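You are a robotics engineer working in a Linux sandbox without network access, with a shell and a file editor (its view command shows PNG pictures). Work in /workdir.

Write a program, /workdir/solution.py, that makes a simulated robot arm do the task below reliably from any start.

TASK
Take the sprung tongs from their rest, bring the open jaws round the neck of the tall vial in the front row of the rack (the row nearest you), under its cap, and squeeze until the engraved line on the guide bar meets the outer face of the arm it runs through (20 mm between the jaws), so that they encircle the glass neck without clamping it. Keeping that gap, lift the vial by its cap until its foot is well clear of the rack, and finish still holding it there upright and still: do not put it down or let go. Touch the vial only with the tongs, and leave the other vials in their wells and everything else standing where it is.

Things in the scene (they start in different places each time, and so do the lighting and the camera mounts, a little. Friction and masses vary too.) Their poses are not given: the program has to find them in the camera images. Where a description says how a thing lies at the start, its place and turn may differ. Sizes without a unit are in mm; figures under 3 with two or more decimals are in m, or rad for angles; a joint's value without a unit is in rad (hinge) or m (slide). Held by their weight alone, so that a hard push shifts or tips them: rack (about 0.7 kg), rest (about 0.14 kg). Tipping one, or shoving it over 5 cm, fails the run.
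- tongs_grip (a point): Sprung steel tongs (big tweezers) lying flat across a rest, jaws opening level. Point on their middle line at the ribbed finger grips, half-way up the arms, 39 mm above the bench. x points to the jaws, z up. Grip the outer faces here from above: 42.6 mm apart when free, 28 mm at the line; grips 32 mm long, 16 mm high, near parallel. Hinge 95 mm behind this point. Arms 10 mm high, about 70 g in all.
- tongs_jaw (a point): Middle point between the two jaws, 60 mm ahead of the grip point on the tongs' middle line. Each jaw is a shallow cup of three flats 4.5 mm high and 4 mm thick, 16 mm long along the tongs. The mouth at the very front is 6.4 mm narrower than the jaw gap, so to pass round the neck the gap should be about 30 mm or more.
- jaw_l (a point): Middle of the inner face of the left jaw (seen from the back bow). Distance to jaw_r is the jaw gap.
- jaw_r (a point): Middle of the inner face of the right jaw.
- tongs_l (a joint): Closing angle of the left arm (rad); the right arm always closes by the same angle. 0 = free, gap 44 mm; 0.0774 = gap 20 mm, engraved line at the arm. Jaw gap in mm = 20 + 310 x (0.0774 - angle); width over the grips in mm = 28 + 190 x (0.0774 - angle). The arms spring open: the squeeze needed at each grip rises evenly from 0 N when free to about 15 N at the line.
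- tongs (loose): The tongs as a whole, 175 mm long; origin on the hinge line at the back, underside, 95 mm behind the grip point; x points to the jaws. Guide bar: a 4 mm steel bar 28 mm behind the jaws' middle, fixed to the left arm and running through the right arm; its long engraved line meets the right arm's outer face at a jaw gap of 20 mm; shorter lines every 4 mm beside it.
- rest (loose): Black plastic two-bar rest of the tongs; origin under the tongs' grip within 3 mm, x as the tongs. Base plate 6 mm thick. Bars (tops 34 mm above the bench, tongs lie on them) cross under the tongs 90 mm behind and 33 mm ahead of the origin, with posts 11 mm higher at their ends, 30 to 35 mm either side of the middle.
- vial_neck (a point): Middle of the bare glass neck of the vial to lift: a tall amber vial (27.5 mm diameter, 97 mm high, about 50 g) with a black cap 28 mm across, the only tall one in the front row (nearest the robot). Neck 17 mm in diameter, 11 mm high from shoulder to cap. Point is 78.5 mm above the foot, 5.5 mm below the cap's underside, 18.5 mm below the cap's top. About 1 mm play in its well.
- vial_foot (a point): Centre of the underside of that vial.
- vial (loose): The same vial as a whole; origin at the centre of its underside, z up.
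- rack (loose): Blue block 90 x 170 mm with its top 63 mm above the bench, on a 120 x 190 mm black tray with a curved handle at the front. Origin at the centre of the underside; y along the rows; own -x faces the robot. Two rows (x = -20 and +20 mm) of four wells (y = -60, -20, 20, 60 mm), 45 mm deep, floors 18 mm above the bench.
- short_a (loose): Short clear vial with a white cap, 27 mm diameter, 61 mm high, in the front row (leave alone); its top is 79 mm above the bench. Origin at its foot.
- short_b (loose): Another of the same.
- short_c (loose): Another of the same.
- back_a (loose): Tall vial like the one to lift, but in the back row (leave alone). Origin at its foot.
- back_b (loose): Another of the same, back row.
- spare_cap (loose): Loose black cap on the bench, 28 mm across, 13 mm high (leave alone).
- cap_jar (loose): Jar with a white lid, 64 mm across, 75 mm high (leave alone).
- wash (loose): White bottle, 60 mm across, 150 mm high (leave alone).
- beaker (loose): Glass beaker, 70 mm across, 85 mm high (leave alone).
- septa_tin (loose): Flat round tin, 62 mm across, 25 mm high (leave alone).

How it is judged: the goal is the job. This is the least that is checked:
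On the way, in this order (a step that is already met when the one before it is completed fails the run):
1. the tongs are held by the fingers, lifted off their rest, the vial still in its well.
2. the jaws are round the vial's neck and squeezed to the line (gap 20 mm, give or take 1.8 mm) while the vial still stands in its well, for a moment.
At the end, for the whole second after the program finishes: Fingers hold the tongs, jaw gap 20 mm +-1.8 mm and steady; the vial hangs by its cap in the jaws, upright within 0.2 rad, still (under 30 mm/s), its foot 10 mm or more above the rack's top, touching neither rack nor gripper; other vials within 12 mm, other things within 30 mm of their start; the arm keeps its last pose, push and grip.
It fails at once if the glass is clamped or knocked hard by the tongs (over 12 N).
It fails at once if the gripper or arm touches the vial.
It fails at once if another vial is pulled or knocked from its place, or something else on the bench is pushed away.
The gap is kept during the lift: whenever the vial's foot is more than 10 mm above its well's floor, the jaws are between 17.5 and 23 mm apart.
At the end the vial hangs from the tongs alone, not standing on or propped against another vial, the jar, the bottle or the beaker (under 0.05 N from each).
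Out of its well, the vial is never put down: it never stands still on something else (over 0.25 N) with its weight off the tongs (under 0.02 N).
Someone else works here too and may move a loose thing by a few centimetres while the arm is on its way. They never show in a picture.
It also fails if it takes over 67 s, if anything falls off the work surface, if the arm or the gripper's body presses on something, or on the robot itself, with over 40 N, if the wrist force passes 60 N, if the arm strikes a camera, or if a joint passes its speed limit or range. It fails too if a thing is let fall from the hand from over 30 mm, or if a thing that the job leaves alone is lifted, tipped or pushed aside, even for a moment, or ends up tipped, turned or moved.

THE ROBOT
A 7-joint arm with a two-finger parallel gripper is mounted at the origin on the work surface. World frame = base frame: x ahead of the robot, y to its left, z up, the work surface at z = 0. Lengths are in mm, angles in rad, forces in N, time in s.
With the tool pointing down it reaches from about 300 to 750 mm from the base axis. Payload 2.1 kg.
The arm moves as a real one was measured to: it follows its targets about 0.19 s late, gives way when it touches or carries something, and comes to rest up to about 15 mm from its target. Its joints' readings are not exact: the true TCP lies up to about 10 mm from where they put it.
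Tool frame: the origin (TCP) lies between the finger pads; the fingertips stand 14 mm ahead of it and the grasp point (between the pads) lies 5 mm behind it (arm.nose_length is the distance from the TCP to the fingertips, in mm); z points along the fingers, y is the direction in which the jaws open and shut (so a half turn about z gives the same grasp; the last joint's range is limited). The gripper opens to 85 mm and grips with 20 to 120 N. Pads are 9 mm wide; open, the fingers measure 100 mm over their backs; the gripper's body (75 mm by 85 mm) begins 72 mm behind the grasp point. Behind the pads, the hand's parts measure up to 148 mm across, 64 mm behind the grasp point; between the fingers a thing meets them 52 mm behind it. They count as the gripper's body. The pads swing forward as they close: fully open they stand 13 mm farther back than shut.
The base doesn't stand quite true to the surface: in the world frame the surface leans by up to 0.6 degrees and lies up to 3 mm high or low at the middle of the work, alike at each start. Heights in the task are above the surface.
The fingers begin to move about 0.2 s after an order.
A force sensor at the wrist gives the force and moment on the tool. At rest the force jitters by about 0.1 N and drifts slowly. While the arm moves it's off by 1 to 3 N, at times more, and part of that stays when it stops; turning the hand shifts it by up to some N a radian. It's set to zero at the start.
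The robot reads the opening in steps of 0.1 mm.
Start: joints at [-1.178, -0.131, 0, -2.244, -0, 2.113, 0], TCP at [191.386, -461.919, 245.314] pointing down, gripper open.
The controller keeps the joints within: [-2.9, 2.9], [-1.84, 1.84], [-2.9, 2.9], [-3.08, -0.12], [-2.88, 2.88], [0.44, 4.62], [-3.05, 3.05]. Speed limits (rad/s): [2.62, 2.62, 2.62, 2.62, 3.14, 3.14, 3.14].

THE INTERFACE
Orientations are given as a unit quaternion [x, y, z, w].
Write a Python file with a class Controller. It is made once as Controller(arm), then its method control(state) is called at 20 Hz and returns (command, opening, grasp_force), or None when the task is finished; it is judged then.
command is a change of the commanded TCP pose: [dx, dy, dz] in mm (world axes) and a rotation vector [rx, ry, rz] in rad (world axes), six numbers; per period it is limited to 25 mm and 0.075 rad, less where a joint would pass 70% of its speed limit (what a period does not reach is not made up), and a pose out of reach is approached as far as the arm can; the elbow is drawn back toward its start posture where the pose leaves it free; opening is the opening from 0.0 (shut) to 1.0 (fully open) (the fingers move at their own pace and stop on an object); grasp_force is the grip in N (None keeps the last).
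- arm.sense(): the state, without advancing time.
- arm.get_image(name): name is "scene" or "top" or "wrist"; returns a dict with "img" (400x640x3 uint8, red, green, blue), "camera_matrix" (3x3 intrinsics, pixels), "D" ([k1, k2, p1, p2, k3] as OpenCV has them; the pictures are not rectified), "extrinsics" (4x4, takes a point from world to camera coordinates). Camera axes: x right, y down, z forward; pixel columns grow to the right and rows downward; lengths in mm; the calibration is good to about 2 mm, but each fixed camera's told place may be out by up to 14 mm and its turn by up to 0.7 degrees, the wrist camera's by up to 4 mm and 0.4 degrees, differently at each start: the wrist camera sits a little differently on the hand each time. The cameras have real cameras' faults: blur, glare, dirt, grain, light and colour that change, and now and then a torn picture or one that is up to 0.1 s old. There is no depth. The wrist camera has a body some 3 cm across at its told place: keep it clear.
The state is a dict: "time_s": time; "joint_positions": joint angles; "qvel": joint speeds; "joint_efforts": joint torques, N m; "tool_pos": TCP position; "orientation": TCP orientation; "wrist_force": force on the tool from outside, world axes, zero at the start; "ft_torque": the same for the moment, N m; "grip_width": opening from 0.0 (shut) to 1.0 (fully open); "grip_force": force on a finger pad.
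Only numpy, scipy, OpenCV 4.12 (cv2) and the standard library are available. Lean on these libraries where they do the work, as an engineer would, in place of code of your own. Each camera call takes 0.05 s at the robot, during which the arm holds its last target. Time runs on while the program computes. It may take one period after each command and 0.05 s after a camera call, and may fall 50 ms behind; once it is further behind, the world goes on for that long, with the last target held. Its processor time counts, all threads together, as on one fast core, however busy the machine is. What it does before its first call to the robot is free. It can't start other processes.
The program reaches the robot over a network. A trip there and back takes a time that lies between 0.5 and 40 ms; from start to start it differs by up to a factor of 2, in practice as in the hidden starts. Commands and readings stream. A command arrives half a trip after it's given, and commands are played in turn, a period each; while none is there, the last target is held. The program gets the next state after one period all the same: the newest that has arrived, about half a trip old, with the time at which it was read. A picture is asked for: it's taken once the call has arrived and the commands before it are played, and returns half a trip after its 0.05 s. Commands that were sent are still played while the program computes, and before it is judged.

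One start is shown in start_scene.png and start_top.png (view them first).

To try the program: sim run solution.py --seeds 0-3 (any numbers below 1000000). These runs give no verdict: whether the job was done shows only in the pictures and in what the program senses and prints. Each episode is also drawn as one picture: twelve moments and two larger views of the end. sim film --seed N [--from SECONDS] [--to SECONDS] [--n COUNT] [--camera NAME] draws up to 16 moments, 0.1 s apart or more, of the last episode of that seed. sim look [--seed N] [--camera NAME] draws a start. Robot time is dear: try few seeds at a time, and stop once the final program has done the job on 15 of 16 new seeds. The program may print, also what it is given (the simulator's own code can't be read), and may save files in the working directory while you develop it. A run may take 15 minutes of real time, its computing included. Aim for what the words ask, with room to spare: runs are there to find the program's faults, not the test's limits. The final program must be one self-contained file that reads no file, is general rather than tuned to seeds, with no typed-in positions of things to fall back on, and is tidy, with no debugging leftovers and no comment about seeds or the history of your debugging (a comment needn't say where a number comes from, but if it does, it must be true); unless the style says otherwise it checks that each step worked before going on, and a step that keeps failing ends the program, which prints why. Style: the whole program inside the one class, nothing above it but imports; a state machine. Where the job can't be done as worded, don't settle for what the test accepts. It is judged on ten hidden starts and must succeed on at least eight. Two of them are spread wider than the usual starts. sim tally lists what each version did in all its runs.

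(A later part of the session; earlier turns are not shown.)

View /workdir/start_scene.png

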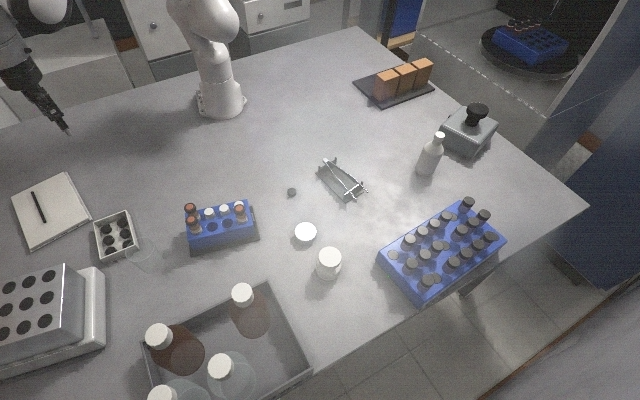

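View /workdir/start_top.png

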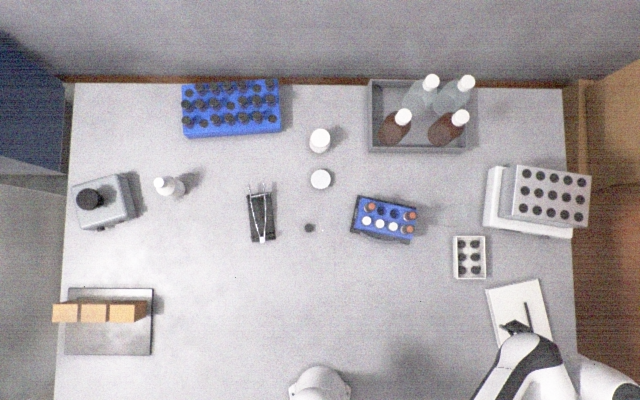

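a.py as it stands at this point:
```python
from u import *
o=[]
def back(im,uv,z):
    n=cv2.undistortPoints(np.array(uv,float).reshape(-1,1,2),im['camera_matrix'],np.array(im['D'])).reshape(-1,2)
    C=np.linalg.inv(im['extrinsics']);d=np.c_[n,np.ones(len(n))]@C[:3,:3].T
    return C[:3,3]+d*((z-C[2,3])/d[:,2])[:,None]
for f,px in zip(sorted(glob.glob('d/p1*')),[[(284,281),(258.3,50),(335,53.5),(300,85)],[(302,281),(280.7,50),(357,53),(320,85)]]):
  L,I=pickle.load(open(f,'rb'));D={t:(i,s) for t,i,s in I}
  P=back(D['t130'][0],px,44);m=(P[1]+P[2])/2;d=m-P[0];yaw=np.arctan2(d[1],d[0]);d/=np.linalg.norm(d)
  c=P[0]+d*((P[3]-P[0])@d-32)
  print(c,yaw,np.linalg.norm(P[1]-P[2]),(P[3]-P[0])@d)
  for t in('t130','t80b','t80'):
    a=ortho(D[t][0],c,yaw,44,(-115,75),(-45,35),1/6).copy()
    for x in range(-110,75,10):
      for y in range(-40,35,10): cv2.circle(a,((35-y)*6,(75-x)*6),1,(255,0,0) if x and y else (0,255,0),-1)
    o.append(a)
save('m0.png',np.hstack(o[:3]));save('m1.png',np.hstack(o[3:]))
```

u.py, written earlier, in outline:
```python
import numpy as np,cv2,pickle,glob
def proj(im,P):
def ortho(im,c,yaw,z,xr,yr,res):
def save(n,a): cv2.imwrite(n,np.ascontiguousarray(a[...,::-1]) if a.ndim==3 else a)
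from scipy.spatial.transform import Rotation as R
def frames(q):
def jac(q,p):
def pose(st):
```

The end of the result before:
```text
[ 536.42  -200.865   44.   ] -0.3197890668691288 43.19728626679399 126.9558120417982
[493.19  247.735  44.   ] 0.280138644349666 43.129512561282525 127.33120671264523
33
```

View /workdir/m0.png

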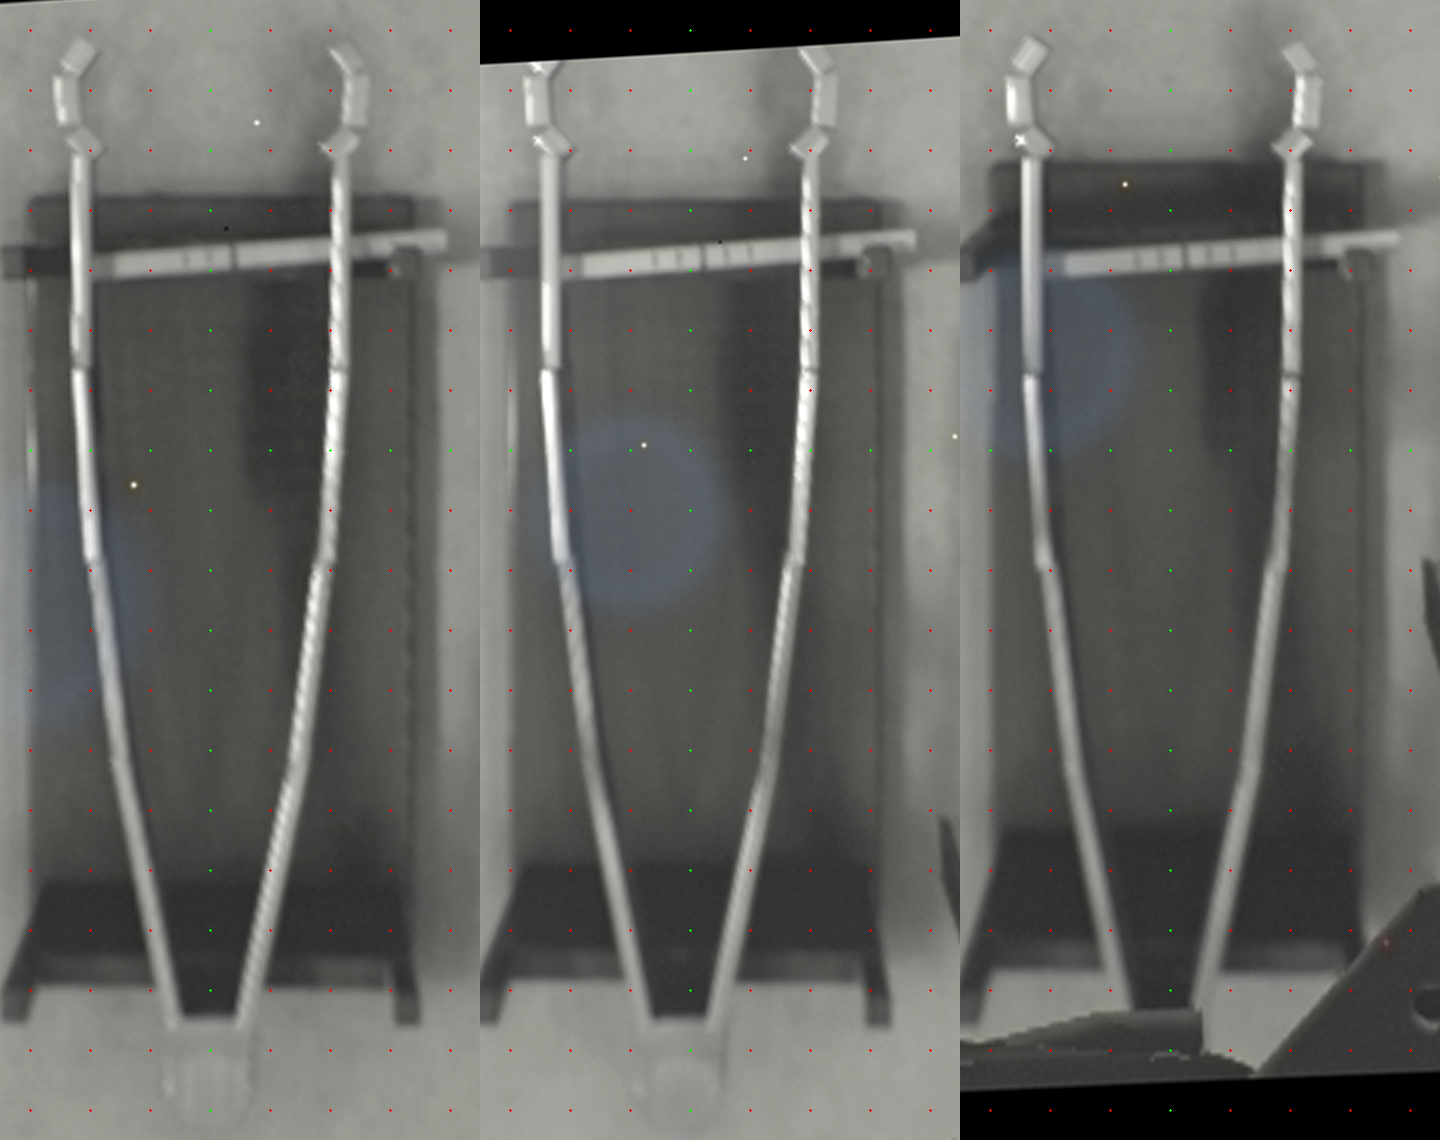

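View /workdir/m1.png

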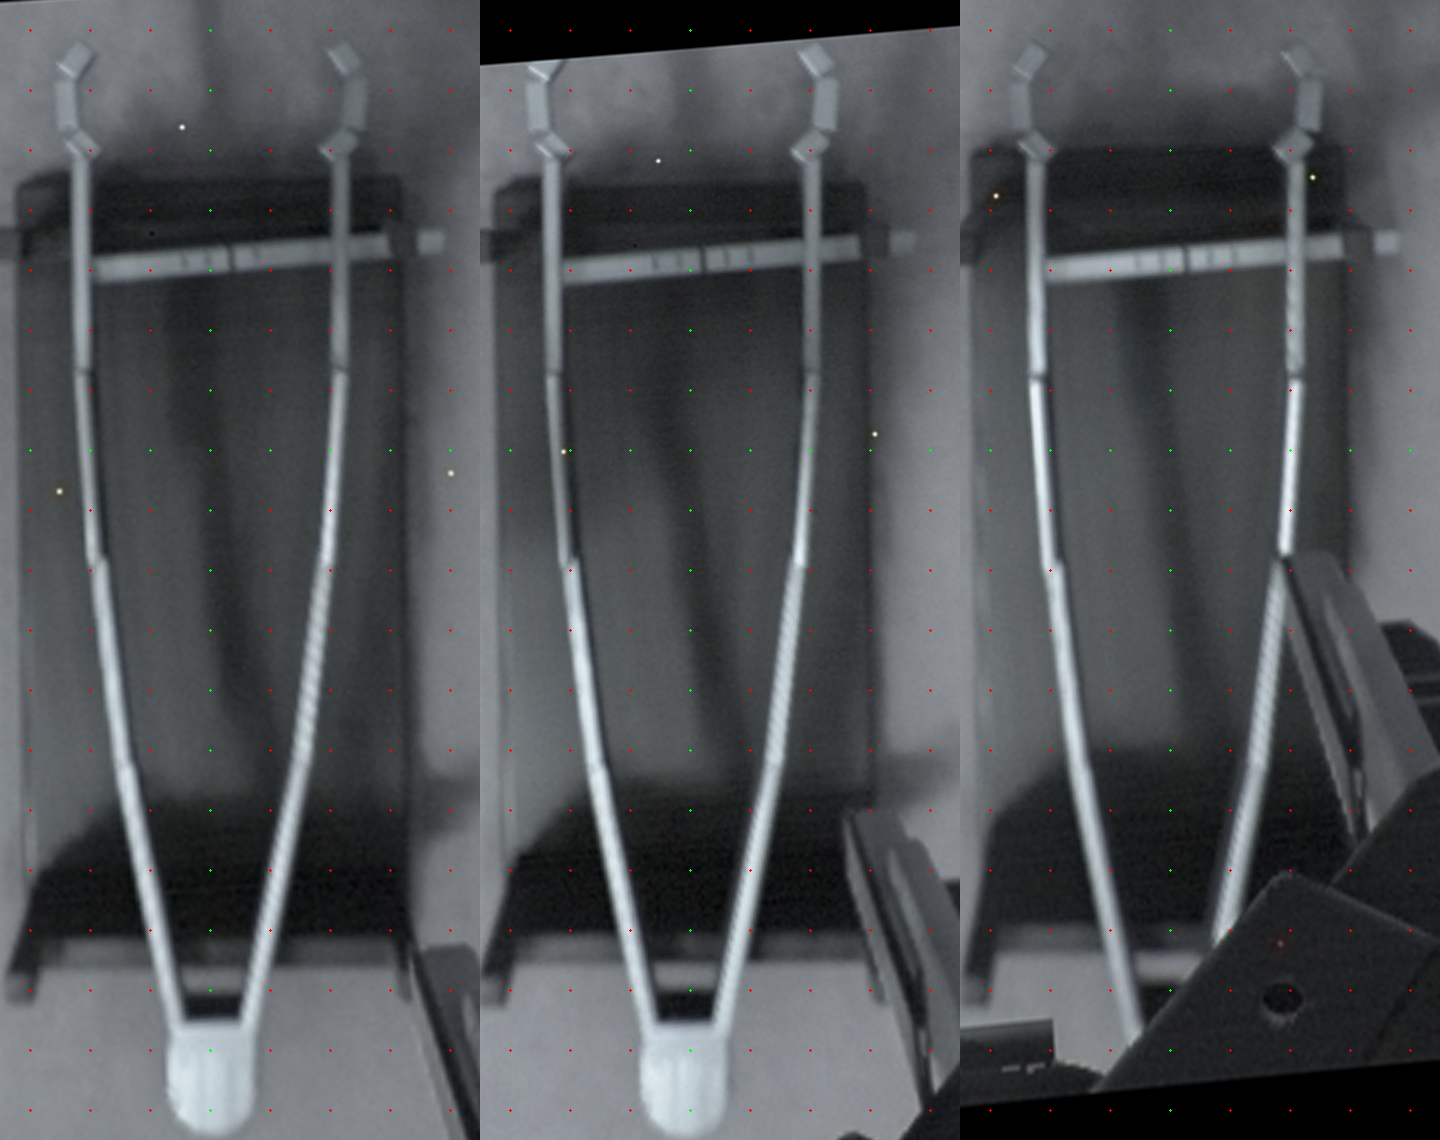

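```bash
cd /workdir; python3 -c "
import cv2,numpy as np
o=[]
for i in range(8,32):
  a=cv2.imread(f'pics/look_{i}.png')
  b=cv2.resize(np.hstack([a[240:320,120:190],a[240:320,335:405]]),None,fx=2.5,fy=2.5,interpolation=cv2.INTER_CUBIC)
  for u,v in((167.3-120,22.8),(169.4-120,41.1),(359-265,23),(358.4-265,41.4)): cv2.circle(b,(int(u*2.5+1),int(v*2.5+1)),2,(0,0,255),-1)
  o.append(b)
cv2.imwrite('m.png',np.vstack([np.hstack(o[k:k+4]) for k in range(0,24,4)]))"
```

View /workdir/m.png

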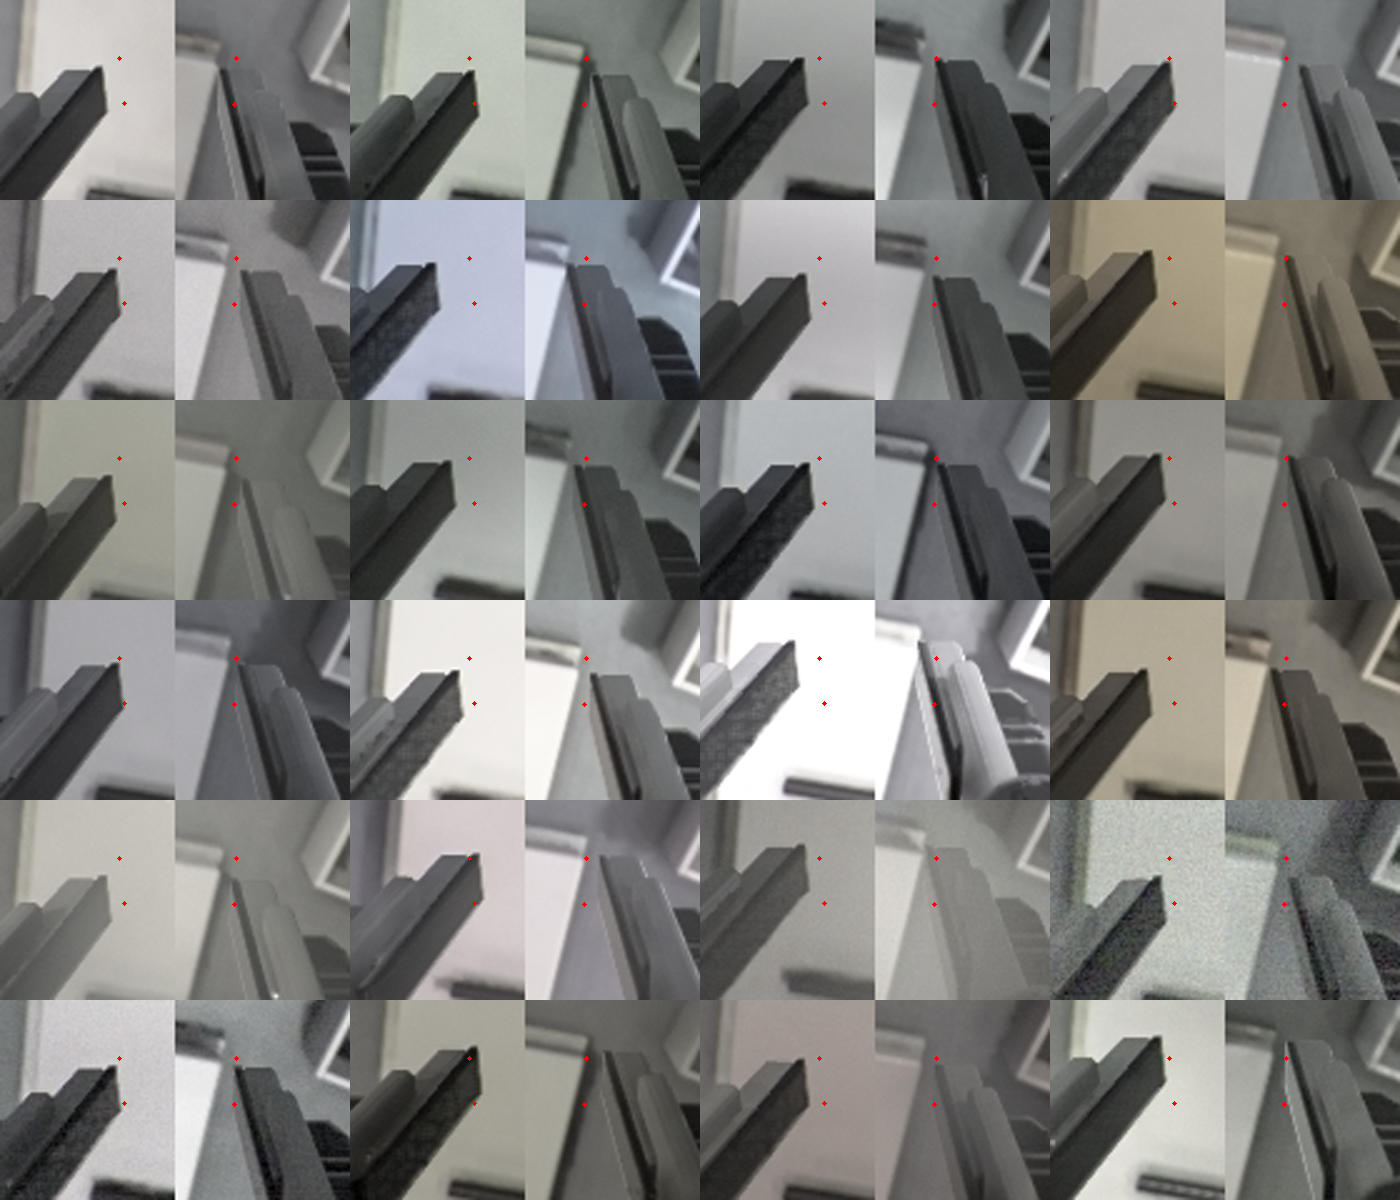

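```bash
cd /workdir; cat > solution.py <<'E'
from collections import deque

import cv2
import numpy as np
from scipy.ndimage import gaussian_filter1d
from scipy.optimize import least_squares
from scipy.spatial.transform import Rotation


class Controller:
    """Picks up the tongs, closes them round the neck of the tall front vial and lifts it.

    A state machine: each state is a generator that yields once per control period and returns
    the name of the next state. The hand is turned so that the wrist camera looks down on the
    jaws; tongs and vial are both measured with that camera, so its mounting error cancels.
    Lengths are in mm. A "heading" is the direction in which the tongs point.
    """

    class Retry(Exception):
        """A step did not work: go on from the state named, unless it has failed too often."""

    class Abort(Exception):
        """The job cannot go on."""

    PERIOD = 0.05
    TIME_LIMIT = 65.0
    MAX_TRIES = 3

    # Arm: link geometry (a, d, twist in quarter turns), stiffness and joint friction (SI units).
    LINKS = ((0, 333, 0), (0, 0, -1), (0, 316, 1), (82.5, 0, 1), (-82.5, 384, -1), (0, 0, 1), (88, 0, 1))
    FLANGE = 107.0
    JOINT_STIFFNESS = np.diag([40.0, 30, 50, 25, 35, 25, 10])
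    FLANGE_STIFFNESS = np.diag([750.0, 750, 750, 15, 15, 15])
    FRICTION = np.array([0.7, 0.8, 0.8, 0.78, 0.8, 0.72, 0.31])
    WRIST_MARGIN = 0.22         # how far the last joint is kept from a half turn, given a choice

    # Gripper.
    STROKE = 85.0
    GRIP_FORCE = 30.0
    CLEAR_WIDTH = 64.0
    PAD_CORNER = np.array([4.5, 43.5, -1.0])        # tip of the open left pad, tool frame

    # Tongs, in their own frame: origin at the grip point, x to the jaws.
    HINGE_X, BAR_X, JAW_X = -95.0, 32.0, 60.0
    LINE_ANGLE, LINE_WIDTH, LINE_GAP = 0.0774, 28.0, 20.0
    GRIP_HEIGHT = 39.0
    ARM_LINES = (((-88, 6.7, 5), (-55, 14.1, 5), 8),      # top of the left arm, free: from, to, samples
                 ((-48, 15.2, 5), (-21, 18.8, 5), 7),
                 ((-14, 19.0, 8), (11, 20.9, 8), 8),
                 ((17, 21.4, 5), (26, 21.5, 5), 4),
                 ((38, 21.6, 5), (46, 21.7, 5), 3))
    CARRY_WIDTH = 36.5
    GRASP_DEPTH = 3.0           # grip point this far behind the TCP

    # Rack and vial.
    RACK_SIZE, RACK_HEIGHT = (90, 170), 63.0
    CAP_HEIGHT, CAP_TO_NECK = 115.0, 18.5
    SEPTUM_RADIUS = 9.0
    STANDOFF = 28.0
    LIFT = 80.0
    TRAVEL_HEIGHT = 225.0

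    def __init__(self, arm):
        self.arm = arm
        self.state, self.step = "survey", None
        self.tries = {}
        self.width = self.STROKE
        self.ref = None                 # wanted TCP position and tool yaw
        self.frozen = False
        self.mount_error = np.zeros(3)
        self.rack = self.tongs = self.held = self.cap = None

    # ------------------------------------------------------------------ state machine

    def control(self, state):
        self.now = state
        self.tool = self.pose(state["tool_pos"], Rotation.from_quat(state["orientation"]))
        if self.ref is None:
            self.start_servo()
        try:
            self.advance()
        except self.Abort as why:
            print(f"stopped in state '{self.state}': {why}")
            return None
        if self.state == "done":
            return None
        return self.servo(), self.width / self.STROKE, self.GRIP_FORCE

    def advance(self):
        """Runs the states until one of them wants a control period to pass."""
        if self.now["time_s"] > self.TIME_LIMIT:
            raise self.Abort("out of time")
        while self.state != "done":
            self.step = self.step or getattr(self, self.state)()
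            try:
                return next(self.step)
            except StopIteration as end:
                following = end.value
            except self.Retry as fault:
                why, following = fault.args
                self.tries[self.state] = self.tries.get(self.state, 0) + 1
                if self.tries[self.state] > self.MAX_TRIES:
                    raise self.Abort(why)
                print(f"{self.state}: {why}; going on from '{following}'")
            self.state, self.step = following, None

    # ------------------------------------------------------------------ states

    def survey(self):
        """Finds rack and tongs roughly from above, and where the wrist camera really sits."""
        yield
        view = self.picture("top", 2)
        centre, reach = np.array([530.0, 0.0]), (240, 460)
        self.rack = self.find_rack(view, centre, reach, 4.0)
        rest = None if self.rack is None else self.find_rest(view, centre, reach)
        if rest is None:
            raise self.Retry("rack or rest not seen", "survey")
        self.tongs = np.r_[rest[:2] + 28 * self.along(rest[2])[:2], self.GRIP_HEIGHT, rest[2]]
        self.mount_error = self.find_mount_error(self.picture("wrist", 2))
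        return "find_tongs"

    def find_tongs(self):
        """Looks at the tongs from travel height."""
        self.width = self.CLEAR_WIDTH
        yield from self.rise()
        place = np.r_[self.tongs[:2], self.TRAVEL_HEIGHT]
        yield from self.move(place, self.easy_yaw(place, self.tongs[3]), 330)
        view = yield from self.look(1)
        found = self.search_tongs(view, self.tongs, 90)
        if found is None:
            raise self.Retry("tongs not seen", "find_tongs")
        self.tongs = found
        return "hover_tongs"

    def hover_tongs(self):
        """Comes down over the tongs and measures them closely."""
        side = self.wrist_side(self.tongs[:3], self.tongs[3])
        for back, height in ((30, 85), (10, 45)):
            place = self.tongs[:3] - back * self.along(self.tongs[3]) + [0, 0, height]
            if height > 50:
                yield from self.move(place, self.easy_yaw(place, self.tongs[3], side), 150)
            else:
                yield from self.move(place, self.ref[3], 100)
                yield from self.turn(self.tongs[3] + side * np.pi)
            view = yield from self.look(3)
            found = self.search_tongs(view, self.tongs, 50)
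            found = None if found is None else self.fit_tongs(view, found, 0.0, "xyzh")
            if found is None:
                raise self.Retry("tongs lost", "find_tongs")
            moved = np.linalg.norm(found[:2] - self.tongs[:2])
            self.tongs = found[:4]
            if moved > 12:
                raise self.Retry("tongs moved", "hover_tongs")
        return "reach_tongs"

    def reach_tongs(self):
        """Lowers the open fingers on either side of the grips."""
        grip = self.tongs[:3] - [0, 0, self.GRASP_DEPTH]
        yaw = self.nearest_yaw(self.tongs[3])
        yield from self.move(grip + [0, 0, 30], yaw, 60)
        blocked = yield from self.move(grip, yaw, 35, guard=6.0)
        if blocked:
            raise self.Retry("fingers blocked on the way down", "release")
        yield from self.settle(0.8)
        view = yield from self.look(2)
        found = self.fit_tongs(view, self.tongs, 0.0, "xyh")
        if found is None or np.linalg.norm(found[:2] - self.tongs[:2]) > 3:
            raise self.Retry("tongs not between the fingers", "release")
        self.tongs = found[:4]
        return "grasp"

    def grasp(self):
        """Squeezes the tongs a little and notes how they sit in the hand."""
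        yield from self.close_to(self.CARRY_WIDTH, 25)
        view = yield from self.look(3)
        found = self.fit_tongs(view, self.tongs, self.angle_at(self.opening()), "xyha")
        if found is None or self.now["grip_force"] < 2:
            raise self.Retry("tongs not gripped", "release")
        self.held = np.linalg.inv(self.tool) @ self.tongs_pose(found)
        return "lift_tongs"

    def release(self):
        """Lets go of the tongs on their rest and backs off for another try."""
        yield from self.close_to(self.CLEAR_WIDTH, 60)
        yield from self.move(self.ref[:3] + [0, 0, 60], self.ref[3], 60)
        return "hover_tongs"

    def lift_tongs(self):
        """Lifts the tongs off their rest and checks that they came along."""
        down = self.ref.copy()
        yield from self.move(down[:3] + [0, 0, 35], down[3], 35)
        view = yield from self.look(2)
        expected = self.held_tongs()
        found = self.fit_tongs(view, expected, self.angle_at(self.opening()), "xyha")
        if found is None or np.linalg.norm(found[:2] - expected[:2]) > 2.5:
            yield from self.move(down[:3], down[3], 35, guard=6.0)
            raise self.Retry("tongs slipped", "release")
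        return "find_vial"

    def find_vial(self):
        """Looks at the whole rack from travel height and picks out the tall front vial."""
        yield from self.rise()
        place = np.r_[self.rack[:2] - 70 * self.along(self.rack[2])[:2], self.TRAVEL_HEIGHT]
        yield from self.move(place, self.approach_yaw(place), 330)
        view = yield from self.look(2)
        rack = self.find_rack(view, self.rack[:2], (170, 200), 3.0)
        if rack is None:
            raise self.Retry("rack not seen", "find_vial")
        self.rack = rack
        front = []
        for cap in self.find_caps(view, rack[:2], 110, self.CAP_HEIGHT):
            x, y, _ = self.turning(-rack[2]) @ (cap - np.r_[rack[:2], 0])
            if -36 < x < -4 and abs(y) < 76:
                front.append(cap)
        if len(front) != 1:
            raise self.Retry(f"{len(front)} tall vials seen in the front row", "find_vial")
        self.cap = front[0]
        return "hover_vial"

    def hover_vial(self):
        """Comes down in front of the vial, measuring its cap from several places."""
        yaw = self.approach_yaw(self.jaw_place(self.ref[3], self.STANDOFF, 0))
        self.sightings = []
        for back, above, speed in ((-25, 60, 150), (42, 35, 110), (self.STANDOFF, 0, 60)):
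            blocked = yield from self.move(self.jaw_place(yaw, back, above), yaw, speed, guard=8.0)
            if blocked:
                raise self.Retry("touched something", "find_vial")
            if not (yield from self.sight_cap(12)):
                raise self.Retry("vial lost or moved", "find_vial")
        return "insert"

    def insert(self):
        """Slides the open jaws round the neck."""
        yaw = self.ref[3]
        for back in (self.STANDOFF - 6, 0):
            blocked = yield from self.move(self.jaw_place(yaw, back, 0), yaw, 14, guard=3.5)
            yield from self.settle(0.5)
            if blocked or not (yield from self.sight_cap(3)):
                raise self.Retry("vial touched or moved", "withdraw")
        for _ in range(3):
            if np.linalg.norm(self.jaw_error()) < 0.9:
                break
            yield from self.move(self.jaw_place(yaw, 0, 0), yaw, 10)
            yield from self.settle(0.5)
            yield from self.sight_cap(3)
        if np.linalg.norm(self.jaw_error()) > 2:
            raise self.Retry("jaws not centred on the neck", "withdraw")
        return "squeeze"

    def withdraw(self):
        """Opens the jaws and backs them away from the vial for another try."""
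        yield from self.close_to(self.CARRY_WIDTH, 15)
        back = self.STANDOFF * self.along(self.ref[3] + np.pi)
        yield from self.move(self.ref[:3] - back, self.ref[3], 30)
        return "find_vial"

    def squeeze(self):
        """Closes the jaws to the line."""
        self.frozen = True
        yield from self.close_to(self.LINE_WIDTH, 8)
        if abs(self.opening() - self.LINE_WIDTH) > 0.6:
            raise self.Retry("jaws stopped short of the line", "withdraw")
        yield from self.look(3)
        yield from self.wait(0.4)
        return "lift_vial"

    def lift_vial(self):
        """Draws the vial straight up out of its well and checks that it hangs in the jaws."""
        start = self.ref.copy()
        yield from self.move(start[:3] + [0, 0, 10], start[3], 12)
        yield from self.look(3)
        blocked = yield from self.move(start[:3] + [0, 0, self.LIFT], start[3], 22, guard=6.0)
        if blocked:
            raise self.Abort("the vial is stuck in its well")
        yield from self.wait(0.5)
        view = yield from self.look(3)
        jaw = (self.tool @ self.held @ [self.JAW_X, 0, 0, 1])[:3]
        if self.fit_cap(view, jaw + [0, 0, self.CAP_TO_NECK - 3]) is None:
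            raise self.Abort("the vial is not in the jaws")
        return "done"

    # ------------------------------------------------------------------ planning

    def wrist_side(self, place, heading):
        """+1 or -1: the way round in which the last joint turns less than half a turn."""
        return 1 if np.arctan2(place[1], place[0]) > heading else -1

    def easy_yaw(self, place, heading, side=None):
        """The tool yaw nearest to a heading that keeps the last joint clear of its stop."""
        side = side or self.wrist_side(place, heading)
        bearing = np.arctan2(place[1], place[0])
        return bearing + side * (np.pi - max(side * (bearing - heading), self.WRIST_MARGIN))

    def approach_yaw(self, place):
        """Tool yaw for meeting the rack nearly square; spares the wrist a full turn if it can."""
        yaw = self.easy_yaw(place, self.rack[2], np.sign(self.ref[3]))
        if abs(yaw - self.nearest_yaw(self.rack[2])) > 0.35:
            yaw = self.easy_yaw(place, self.rack[2])
        return yaw

    def nearest_yaw(self, heading):
        return heading + np.sign(self.ref[3]) * np.pi

    def jaw_place(self, yaw, back, above):
        """The TCP position that puts the jaws `back` short of the neck and `above` it."""
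        jaw = self.downward(yaw).apply((self.held @ [self.JAW_X, 0, 0, 1])[:3])
        return self.cap + [0, 0, above - self.CAP_TO_NECK] - back * self.along(yaw + np.pi) - jaw

    def jaw_error(self):
        jaw = (self.tool @ self.held @ [self.JAW_X, 0, 0, 1])[:3]
        return jaw - (self.cap - [0, 0, self.CAP_TO_NECK])

    def held_tongs(self):
        pose = self.tool @ self.held
        return np.r_[pose[:3, 3], np.arctan2(pose[1, 0], pose[0, 0])]

    def opening(self):
        return self.now["grip_width"] * self.STROKE

    def angle_at(self, width):
        return self.LINE_ANGLE - (width - self.LINE_WIDTH) / (-2 * self.HINGE_X)

    # ------------------------------------------------------------------ actions

    def wait(self, seconds):
        for _ in range(round(seconds / self.PERIOD)):
            yield

    def move(self, place, yaw, speed, guard=None):
        """Moves smoothly, swinging about the base. Returns True if a force over `guard` stopped it."""
        def polar(p, yaw):
            return np.array([np.hypot(p[0], p[1]), np.arctan2(p[1], p[0]), p[2], yaw])

        self.frozen = False
        start, goal = polar(self.ref, self.ref[3]), polar(place, yaw)
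        change = goal - start
        length = np.linalg.norm([change[0], change[1] * (start[0] + goal[0]) / 2, change[2]])
        cruise = max(length / speed, abs(change[3]) / 1.3, abs(change[3] - change[1]) / 1.6)
        steps = max(2, int(np.ceil(cruise / self.PERIOD)))
        ramp = int(np.clip(speed / 20, 4, 14))
        shares = np.cumsum(np.convolve(np.ones(steps), np.ones(ramp))) / (steps * ramp)
        calm = self.now["wrist_force"].copy()
        for share in shares:
            radius, bearing, z, turn = start + share * change
            self.ref = np.array([radius * np.cos(bearing), radius * np.sin(bearing), z, turn])
            yield
            if guard and np.linalg.norm(self.now["wrist_force"] - calm) > guard:
                self.ref[:3] = self.tool[:3, 3]
                return True
        return False

    def rise(self):
        if self.ref[2] < self.TRAVEL_HEIGHT - 45:
            yield from self.move(np.r_[self.ref[:2], self.TRAVEL_HEIGHT - 40], self.ref[3], 200)

    def turn(self, yaw):
        """Turns on the spot. Near the last joint's stop the elbow has to swing: go slowly, and
        a little too far, so that the joint is free again on the way back."""
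        side = np.sign(yaw)
        room = np.pi - side * (yaw - np.arctan2(self.ref[1], self.ref[0]))
        for goal in ((yaw + 0.05 * side, yaw) if room < 0.16 else (yaw,)):
            self.frozen = False
            for self.ref[3] in np.linspace(self.ref[3], goal, 2 + int(abs(goal - self.ref[3]) / 0.01)):
                yield

    def settle(self, tolerance):
        """Waits, for a limited time, until the TCP has reached the wanted position."""
        self.frozen = False
        for _ in range(25):
            if np.linalg.norm(self.ref[:3] - self.tool[:3, 3]) < tolerance:
                return
            yield

    def close_to(self, width, speed):
        """Moves the fingers to a width, then trims the order until the reading agrees."""
        steps = 1 + int(abs(width - self.width) / (speed * self.PERIOD))
        for self.width in np.linspace(self.width, width, steps + 1)[1:]:
            yield
        for _ in range(3):
            yield from self.wait(0.45)
            miss = self.opening() - width
            if not 0.15 < abs(miss) < 1.5:
                return
            self.width -= miss

    def look(self, frames):
        """Lets the arm come to rest and returns a wrist view."""
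        yield from self.wait(0.2)
        self.frozen = True
        recent = deque(maxlen=4)
        for _ in range(30):
            yield
            recent.append(self.tool[:3] @ [0, 0, 100, 1])
            if len(recent) == 4 and np.ptp(recent, axis=0).max() < 0.2:
                break
        return self.picture("wrist", frames)

    def sight_cap(self, tolerance):
        """Measures the cap again. Returns False if it is not within `tolerance` of where it was."""
        view = yield from self.look(3)
        near = [cap for cap in self.find_caps(view, self.cap[:2], 30, self.cap[2])
                if np.linalg.norm(cap - self.cap) < tolerance]
        sighting = self.fit_cap(view, near[0]) if near else None
        if sighting is None:
            return False
        self.sightings.append(sighting)
        self.cap = self.locate_cap(self.sightings)
        return True

    # ------------------------------------------------------------------ servo

    def start_servo(self):
        self.ref = np.r_[self.tool[:3, 3], np.arctan2(self.tool[1, 0], self.tool[0, 0])]
        self.past = deque([self.ref.copy()] * 4, maxlen=4)
        self.expected = self.ref.copy()
        self.bias = np.zeros(6)
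        self.sent = (self.ref[:3].copy(), self.downward(self.ref[3]))

    def servo(self):
        """The command that makes the arm follow `ref` in spite of its lag and joint friction."""
        velocity = (self.ref - self.past[-1]) / self.PERIOD
        self.past.append(self.ref.copy())
        self.expected += 0.4 * (self.past[0] - self.expected)
        if self.frozen:
            return np.zeros(6)
        tilt = self.downward(self.expected[3]) * Rotation.from_quat(self.now["orientation"]).inv()
        error = np.r_[(self.expected[:3] - self.tool[:3, 3]) / 1000, tilt.as_rotvec()]
        twist = np.r_[velocity[:3] / 1000, 0, 0, velocity[3]]
        lead = self.ref - self.expected
        gentle = np.exp(-(np.linalg.norm(lead[:3]) / 14) ** 2 - (lead[3] / 0.04) ** 2)

        at_tcp, at_flange = self.jacobians(self.now["joint_positions"])
        stiffness = self.JOINT_STIFFNESS + at_flange.T @ self.FLANGE_STIFFNESS @ at_flange
        rates = np.linalg.pinv(at_tcp) @ (twist + 4.0 * gentle * error)
        push = at_tcp @ np.linalg.solve(stiffness, 0.85 * self.FRICTION * np.tanh(rates / 0.006))
        limit = np.array([0.025] * 3 + [0.06] * 3)
        self.bias = np.clip(self.bias + 1.2 * self.PERIOD * gentle * error, -limit, limit)
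        offset = push + self.bias + 0.3 * gentle * error

        place = self.ref[:3] + 1000 * offset[:3]
        facing = Rotation.from_rotvec(offset[3:]) * self.downward(self.ref[3])
        shift, spin = place - self.sent[0], (facing * self.sent[1].inv()).as_rotvec()
        shift *= min(1.0, 24.0 / (np.linalg.norm(shift) + 1e-9))
        spin *= min(1.0, 0.073 / (np.linalg.norm(spin) + 1e-9))
        self.sent = (self.sent[0] + shift, Rotation.from_rotvec(spin) * self.sent[1])
        return np.r_[shift, spin]

    def jacobians(self, joints):
        """Jacobians (m, rad) at the TCP and at the flange."""
        frame, origins, axes = np.eye(4), [], []
        for (a, d, twist), q in zip(self.LINKS, joints):
            ct, st, c, s = 1 - abs(twist), twist, np.cos(q), np.sin(q)
            frame = frame @ [[c, -s, 0, a], [s * ct, c * ct, -st, -d * st], [s * st, c * st, ct, d * ct], [0, 0, 0, 1]]
            origins.append(frame[:3, 3])
            axes.append(frame[:3, 2])
        points = (self.tool[:3, 3], origins[-1] + self.FLANGE * axes[-1])
        return [np.hstack([np.cross(axes, (p - origins) / 1000), axes]).T for p in points]

    # ------------------------------------------------------------------ geometry

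    @staticmethod
    def pose(position, rotation):
        pose = np.eye(4)
        pose[:3, :3], pose[:3, 3] = rotation.as_matrix(), position
        return pose

    @staticmethod
    def downward(yaw):
        return Rotation.from_euler("xyz", [np.pi, 0, yaw])

    @staticmethod
    def along(heading):
        return np.array([np.cos(heading), np.sin(heading), 0.0])

    @staticmethod
    def turning(angle):
        c, s = np.cos(angle), np.sin(angle)
        return np.array([[c, -s, 0], [s, c, 0], [0, 0, 1]])

    def tongs_pose(self, tongs):
        return self.pose(tongs[:3], Rotation.from_euler("z", tongs[3]))

    # ------------------------------------------------------------------ pictures

    def picture(self, name, frames):
        """A view of a still scene: the median of a few frames, against grain and torn pictures."""
        shots = [self.arm.get_image(name) for _ in range(frames)]
        stack = [shot["img"].astype(np.float32) for shot in shots]
        if frames == 3:
            image = sum(stack) - np.maximum.reduce(stack) - np.minimum.reduce(stack)
        else:
            image = sum(stack) / frames
        to_world = np.linalg.inv(shots[-1]["extrinsics"])
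        if name == "wrist":
            to_world[:3, 3] += self.tool[:3, :3] @ self.mount_error
        return {"img": image, "K": np.asarray(shots[-1]["camera_matrix"]), "D": np.asarray(shots[-1]["D"]),
                "to_world": to_world, "to_camera": np.linalg.inv(to_world)}

    @staticmethod
    def project(view, points):
        """Pixels of world points (cv2.projectPoints is too slow for whole grids)."""
        local = points @ view["to_camera"][:3, :3].T + view["to_camera"][:3, 3]
        x, y = local[..., 0] / local[..., 2], local[..., 1] / local[..., 2]
        k1, k2, p1, p2, k3 = view["D"]
        r2 = np.minimum(x * x + y * y, 1.5)
        radial = 1 + r2 * (k1 + r2 * (k2 + r2 * k3))
        u = x * radial + 2 * p1 * x * y + p2 * (r2 + 2 * x * x)
        v = y * radial + p1 * (r2 + 2 * y * y) + 2 * p2 * x * y
        K = view["K"]
        return np.stack([K[0, 0] * u + K[0, 2], K[1, 1] * v + K[1, 2]], axis=-1)

    def sample(self, view, image, points):
        """Image values at a 2-D array of world points."""
        pixels = self.project(view, points).astype(np.float32)
        return cv2.remap(image, pixels, None, cv2.INTER_LINEAR, borderMode=cv2.BORDER_REPLICATE)

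    @staticmethod
    def grid(centre, reach, step, z):
        """A level grid of world points; rows run along x and columns along y."""
        nx, ny = (int(r / step) for r in reach)
        x, y = np.mgrid[-nx:nx + 1, -ny:ny + 1] * step
        return np.dstack([centre[0] + x, centre[1] + y, np.full(x.shape, z)])

    @staticmethod
    def best_match(feature, points, kernel_at, headings):
        """The (x, y, heading) at which a turned kernel responds most, and that response."""
        best, top = None, -np.inf
        for heading in headings:
            response = cv2.filter2D(feature, -1, kernel_at(heading), borderType=cv2.BORDER_CONSTANT)
            _, score, _, (column, row) = cv2.minMaxLoc(response)
            if score > top:
                best, top = np.r_[points[row, column, :2], heading], score
        return best, top

    def find_box(self, feature, points, size, rim, step):
        """The rectangle of the given size that stands out most from its rim."""
        local = self.grid((0, 0), [np.hypot(*size) / 2 + rim] * 2, step, 0)

        def kernel_at(heading):
            outside = (abs(local @ self.turning(heading))[..., :2] - np.divide(size, 2)).max(axis=2)
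            box = np.clip(0.5 - outside / step, 0, 1)
            ring = np.clip(0.5 - (outside - rim) / step, 0, 1) - box
            return (box / box.sum() - ring / ring.sum()).astype(np.float32)

        return self.best_match(feature, points, kernel_at, np.arange(-0.9, 0.91, 0.06))

    def find_rack(self, view, centre, reach, step):
        """(x, y, heading) of the blue block, or None."""
        points = self.grid(centre, reach, step, self.RACK_HEIGHT)
        red, _, blue = cv2.split(self.sample(view, view["img"], points))
        blueness = (blue - red) / (blue + red + 10)
        blueness -= np.median(blueness)
        feature = np.clip(blueness / max(0.7 * np.percentile(blueness, 98), 0.04), 0, 1)
        rack, score = self.find_box(feature.astype(np.float32), points, self.RACK_SIZE, 24, step)
        return rack if score > 0.25 else None

    def find_rest(self, view, centre, reach):
        """(x, y, heading) of the middle of the black rest, or None."""
        points = self.grid(centre, reach, 4.0, 10.0)
        value = self.sample(view, view["img"], points).max(axis=2)
        bench = cv2.medianBlur(value.astype(np.uint8), 61) + 1.0
        dark = 2 * np.clip(1 - cv2.erode(value, np.ones((3, 3))) / bench, 0, 0.5)
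        dark[np.linalg.norm(points[..., :2] - self.rack[:2], axis=2) < 115] = 0
        rest, score = self.find_box(dark.astype(np.float32), points, (150, 78), 20, 4.0)
        return rest if score > 0.15 else None

    def find_mount_error(self, view):
        """The wrist camera's offset from its told place (tool frame), from the left pad's outline."""
        x, y, z = self.PAD_CORNER
        tip = np.linspace([-x + 1, y, z], [x - 1, y, z], 12)
        side = np.linspace([x, y, z - 2], [x, y, z - 24], 18)
        outward = np.array([[0, -0.5, 0]] * len(tip) + [[0.5, 0, 0]] * len(side))
        shifts = self.grid((0, 0), (7, 7), 0.25, 0).reshape(-1, 1, 3)
        grey = cv2.GaussianBlur(view["img"].mean(axis=2), (0, 0), 0.8)
        outer, inner = (self.sample(view, grey, (np.vstack([tip, side]) + sign * outward - shifts)
                                    @ self.tool[:3, :3].T + self.tool[:3, 3]) for sign in (1, -1))
        score = np.sqrt(np.maximum(outer - inner, 0)).mean(axis=1)
        return self.mount_error + shifts[score.argmax(), 0]

    # ------------------------------------------------------------------ tongs in a picture

    def tongs_model(self, angle):
        """Points on the tops of arms, guide bar and back bow; their level normals; and the half
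        width of the bright strip at each (0 at the bow, where there is only an edge)."""
        hinge = np.array([self.HINGE_X, 0, 0])
        points, normals = [], []
        for start, end, count in self.ARM_LINES:
            normal = np.cross([0, 0, 1], np.subtract(end, start))
            points += list(np.linspace(start, end, count))
            normals += [normal / np.linalg.norm(normal)] * count
        closing = self.turning(-angle).T
        points, normals = (np.array(points) - hinge) @ closing + hinge, np.array(normals) @ closing
        opening = self.turning(self.LINE_ANGLE - angle).T
        bar = (np.linspace([self.BAR_X, -19, 2], [self.BAR_X, 2, 2], 10) - hinge) @ opening + hinge
        bow = np.linspace([self.HINGE_X, -2, 5], [self.HINGE_X, 2, 5], 4)
        mirror = [1, -1, 1]
        return (np.vstack([points, points * mirror, bar, bow]),
                np.vstack([normals, normals * mirror, [opening[0]] * len(bar), [[1, 0, 0]] * len(bow)]),
                np.repeat([1.5, 2.0, 0.0], [2 * len(points), len(bar), len(bow)]))

    def search_tongs(self, view, guess, reach):
        """(x, y, z, heading) of the free tongs within `reach` of a guess, or None."""
        step = 1.25
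        points = self.grid(guess, (reach + 100, reach + 70), step, guess[2] + 5)
        grey = np.log(self.sample(view, view["img"], points).mean(axis=2) + 10)
        ridges = np.minimum(cv2.morphologyEx(cv2.GaussianBlur(grey, (0, 0), 0.8), cv2.MORPH_TOPHAT,
                                             np.ones((7, 7))), 0.5)
        model, normals, _ = self.tongs_model(0.0)
        half = int(100 / step)

        def kernel_at(heading):
            kernel = np.zeros((2 * half + 1,) * 2, np.float32)
            for offset, weight in ((0, 1), (4.5, -0.5), (-4.5, -0.5)):
                cells = np.rint((model + offset * normals) @ self.turning(heading).T / step).astype(int) + half
                np.add.at(kernel, (cells[:, 0], cells[:, 1]), weight / len(model))
            return kernel

        found, score = self.best_match(ridges, points, kernel_at, guess[3] + np.arange(-0.3, 0.31, 0.025))
        return np.r_[found[:2], guess[2], found[2]] if score > 0.08 else None

    def fit_tongs(self, view, guess, angle, free):
        """Refines (x, y, z, heading, closing angle) on the picture; `free` names which of "xyzha"
        may change. Returns None if too little of the tongs is seen there."""
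        values = np.r_[guess[:4], angle]
        chosen = ["xyzha".index(letter) for letter in free]
        grey = view["img"].mean(axis=2)
        eye = view["to_world"][:3, 3]

        def placed(values):
            points, normals, widths = self.tongs_model(values[4])
            turn = self.turning(values[3]).T
            return points @ turn + values[:3], normals @ turn, widths

        def misses(trial, seen, rays):
            values[chosen] = trial
            points, normals, _ = placed(values)
            hits = eye + rays * ((points[:, 2] - eye[2]) / rays[:, 2])[:, None]
            return ((hits - points) * normals).sum(axis=1)[seen]

        for reach in (4.0, 1.5, 1.0):
            points, normals, widths = placed(values)
            offsets, strengths = self.find_strips(view, grey, points, normals, widths, reach)
            seen = (strengths > max(0.3 * np.median(strengths), 2)) & self.in_sight(view, points)
            if seen.sum() < 15:
                return None
            rays = points + offsets[:, None] * normals - eye
            fit = least_squares(misses, values[chosen], args=(seen, rays), loss="cauchy", f_scale=reach / 5,
                                x_scale=np.array([1, 1, 1, 0.01, 0.01])[chosen], xtol=1e-5, ftol=1e-3)
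            values[chosen] = fit.x
        good = (abs(fit.fun) < 0.4).sum()
        self.debug = (points, normals, seen, fit.fun, strengths, good, self.in_sight(view, points).sum())
        return values if good > 0.55 * self.in_sight(view, points).sum() else None

    def in_sight(self, view, points):
        """Which points are inside the picture and not hidden by the hand."""
        pixels = self.project(view, points)
        x, y, z = ((points - self.tool[:3, 3]) @ self.tool[:3, :3]).T
        eye = (view["to_world"][:3, 3] - self.tool[:3, 3]) @ self.tool[:3, :3]
        share = -eye[2] / (z - eye[2])
        x, y = eye[0] + share * (x - eye[0]), eye[1] + share * (y - eye[1])
        between = (abs(y) < self.opening() / 2 - 4) & (x < 25)
        return (pixels > 4).all(axis=1) & (pixels < [635, 395]).all(axis=1) & ((x < -6) | between)

    def find_strips(self, view, grey, points, normals, widths, reach):
        """Along each normal, the offset of the best bright strip within `reach`, and its strength."""
        step = 0.1
        across = np.arange(-70, 71) * step
        tangents = np.cross(normals, [0, 0, 1])
        profiles = sum(self.sample(view, grey, (points + shift * tangents)[:, None] + across[:, None] * normals[:, None])
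                       for shift in (-1.0, -0.33, 0.33, 1.0)) / 4
        slopes = gaussian_filter1d(profiles, 0.3 / step, axis=1, order=1) / step
        rows = np.arange(len(points))[:, None]
        centres = np.flatnonzero(abs(across) <= reach)
        half = np.rint(widths / step).astype(int)[:, None]
        rising, falling = np.maximum(slopes[rows, centres - half], 0), np.maximum(-slopes[rows, centres + half], 0)
        scores = np.where(half > 0, np.sqrt(rising * falling), falling)
        return across[centres[scores.argmax(axis=1)]], scores.max(axis=1)

    # ------------------------------------------------------------------ caps in a picture

    def find_caps(self, view, centre, reach, z):
        """Positions of the orange septa of tall vials within `reach` of a place."""
        points = self.grid(centre, (reach + 16,) * 2, 1.0, z)
        red, green, blue = cv2.split(self.sample(view, view["img"], points))
        orange = np.maximum(red - (green + blue) / 2 - np.median(red - green), 0).astype(np.float32)
        radii = np.linalg.norm(self.grid((0, 0), (14, 14), 1.0, 0), axis=2)
        disc, ring = radii < self.SEPTUM_RADIUS, (radii > self.SEPTUM_RADIUS + 1) & (radii < 13.5)
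        response = cv2.filter2D(orange, -1, (disc / disc.sum() - ring / ring.sum()).astype(np.float32))
        peaks = (response == cv2.dilate(response, np.ones((31, 31)))) & (response > max(0.4 * response.max(), 8))
        return list(points[peaks])

    def fit_cap(self, view, guess):
        """Fits a circle to a septum's edge. Returns (eye, ray to its centre, radius per mm of
        height below the eye), or None if there is no such circle at the guess."""
        angles = np.linspace(0, 2 * np.pi, 72, endpoint=False)
        spokes = np.c_[np.cos(angles), np.sin(angles), 0 * angles]
        step = 0.05
        radii = self.SEPTUM_RADIUS + np.arange(-3, 3, step)
        centre = np.array(guess, float)
        red = np.ascontiguousarray(view["img"][..., 0])
        for _ in range(3):
            profiles = self.sample(view, red, centre + spokes[:, None] * radii[:, None])
            edges = radii[gaussian_filter1d(profiles, 0.4 / step, axis=1, order=1).argmin(axis=1)]
            fit = least_squares(lambda c: spokes[:, :2] @ c[:2] + c[2] - edges, [0, 0, np.median(edges)],
                                loss="cauchy", f_scale=0.15)
            centre[:2] += fit.x[:2]
        if (abs(fit.fun) < 0.35).mean() < 0.6:
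            return None
        eye = view["to_world"][:3, 3]
        drop = eye[2] - centre[2]
        return eye, (centre - eye) / drop, fit.x[2] / drop

    def locate_cap(self, sightings):
        """The cap's top centre: its height from all sightings, its place from the last."""
        def misses(cap):
            return np.concatenate([np.r_[(eye + ray * (eye[2] - cap[2]) - cap)[:2] / 0.3,
                                         (size * (eye[2] - cap[2]) - self.SEPTUM_RADIUS) / 0.08]
                                   for eye, ray, size in sightings])

        z = least_squares(misses, self.cap, loss="soft_l1").x[2]
        eye, ray, _ = sightings[-1]
        return eye + ray * (eye[2] - z)
E
cat > armsim.py <<'E'
from u import *
import solution,sys
C=solution.Controller
m=[4.97,.647,3.229,3.588,1.226,1.667,2.0];com=[(0,0,-48),(0,-29,0),(28,39,-67),(-53,104,27),(-12,41,-38),(60,-14,-10),(0,0,140)]
def tcp(q):
    T=frames(q)[-1].copy();T[:3,3]+=T[:3,2]*284.426;return T
def J_(q,p): J=jac(q,p);J[:3]/=1000;return J
def M_(q):
    F=frames(q);M=np.diag([.3,.3,.2,.2,.08,.08,.07])
    for k in range(7):
        J=J_(q,F[k][:3]@np.r_[com[k],1]);J[:,k+1:]=0;M+=m[k]*J[:3].T@J[:3]+.01*J[3:].T@J[3:]
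    return M
def run(cls,script,q0,fs=1.,delay=3):
    q=np.array(q0,float);qd=q.copy();v=q*0;c=cls(None);c.state='x';c.x=lambda:script(c);Q=[np.zeros(6)]*delay;Tc=tcp(q);log=[];t=0;fr=q*0
    f=np.array([.7,.8,.83,.78,.85,.72,.31])*fs
    while 1:
        T=tcp(q);st=dict(time_s=t,joint_positions=q.copy(),tool_pos=T[:3,3],orientation=R.from_matrix(T[:3,:3]).as_quat(),wrist_force=np.zeros(3))
        r=c.control(st)
        if r is None:break
        log.append(np.r_[t,T[:3,3]-c.expected[:3],T[:3,3],(R.from_matrix(T[:3,:3])*c.downward(c.expected[3]).inv()).as_rotvec()])
        Q.append(r[0]);d=Q.pop(0);Tc[:3,3]+=d[:3];Tc[:3,:3]=R.from_rotvec(d[3:]).as_matrix()@Tc[:3,:3]
        for _ in range(2):
            A=tcp(qd);qd=qd+np.linalg.pinv(J_(qd,A[:3,3]))@np.r_[(Tc-A)[:3,3]/1000,R.from_matrix(Tc[:3,:3]@A[:3,:3].T).as_rotvec()]
        M=M_(q);J=J_(q,T[:3,3]-177.4*T[:3,2]);K=C.JOINT_STIFFNESS+J.T@C.FLANGE_STIFFNESS@J;D=np.diag([4,6,5,5,3,2,1.])+J.T@np.diag([37,37,37,2,2,2.])@J
        h=.01;A=M/h+D
        for _ in range(5):
            b=M@v/h+K@(qd-q)
            for it in range(12):
                for j in range(7):
                    r_=b[j]-A[j]@v+A[j,j]*v[j];v[j]=np.sign(r_)*max(abs(r_)-f[j],0)/A[j,j]
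            q=q+h*v
        t+=.05
    return np.array(log)
def script(c):
    p=c.ref[:3].copy();y=c.ref[3]
    for d,s in(((0,0,-40),60),((28,0,-40),14),((28,1.5,-40),10),((28,1.5,-30),12),((28,1.5,40),22)):
        yield from c.move(p+d,y,s);yield from c.settle(.5);yield from c.wait(.2);c.frozen=True;yield from c.wait(.7)
    return 'done'
if __name__=='__main__':
  rows=[]
  for fs,dl in((1,3),(.75,3),(1.3,3),(1,2)):
    L=run(C,script,[.3,.1,.1,-2.2,0,2.3,2.8],fs,dl);rows+=[(f'{fs} {dl}',L[:,0],L[:,1:4].T),('rot',L[:,0],L[:,7:].T)]
  plot(rows,h=130)
E
python3 armsim.py
```

View /workdir/m.png

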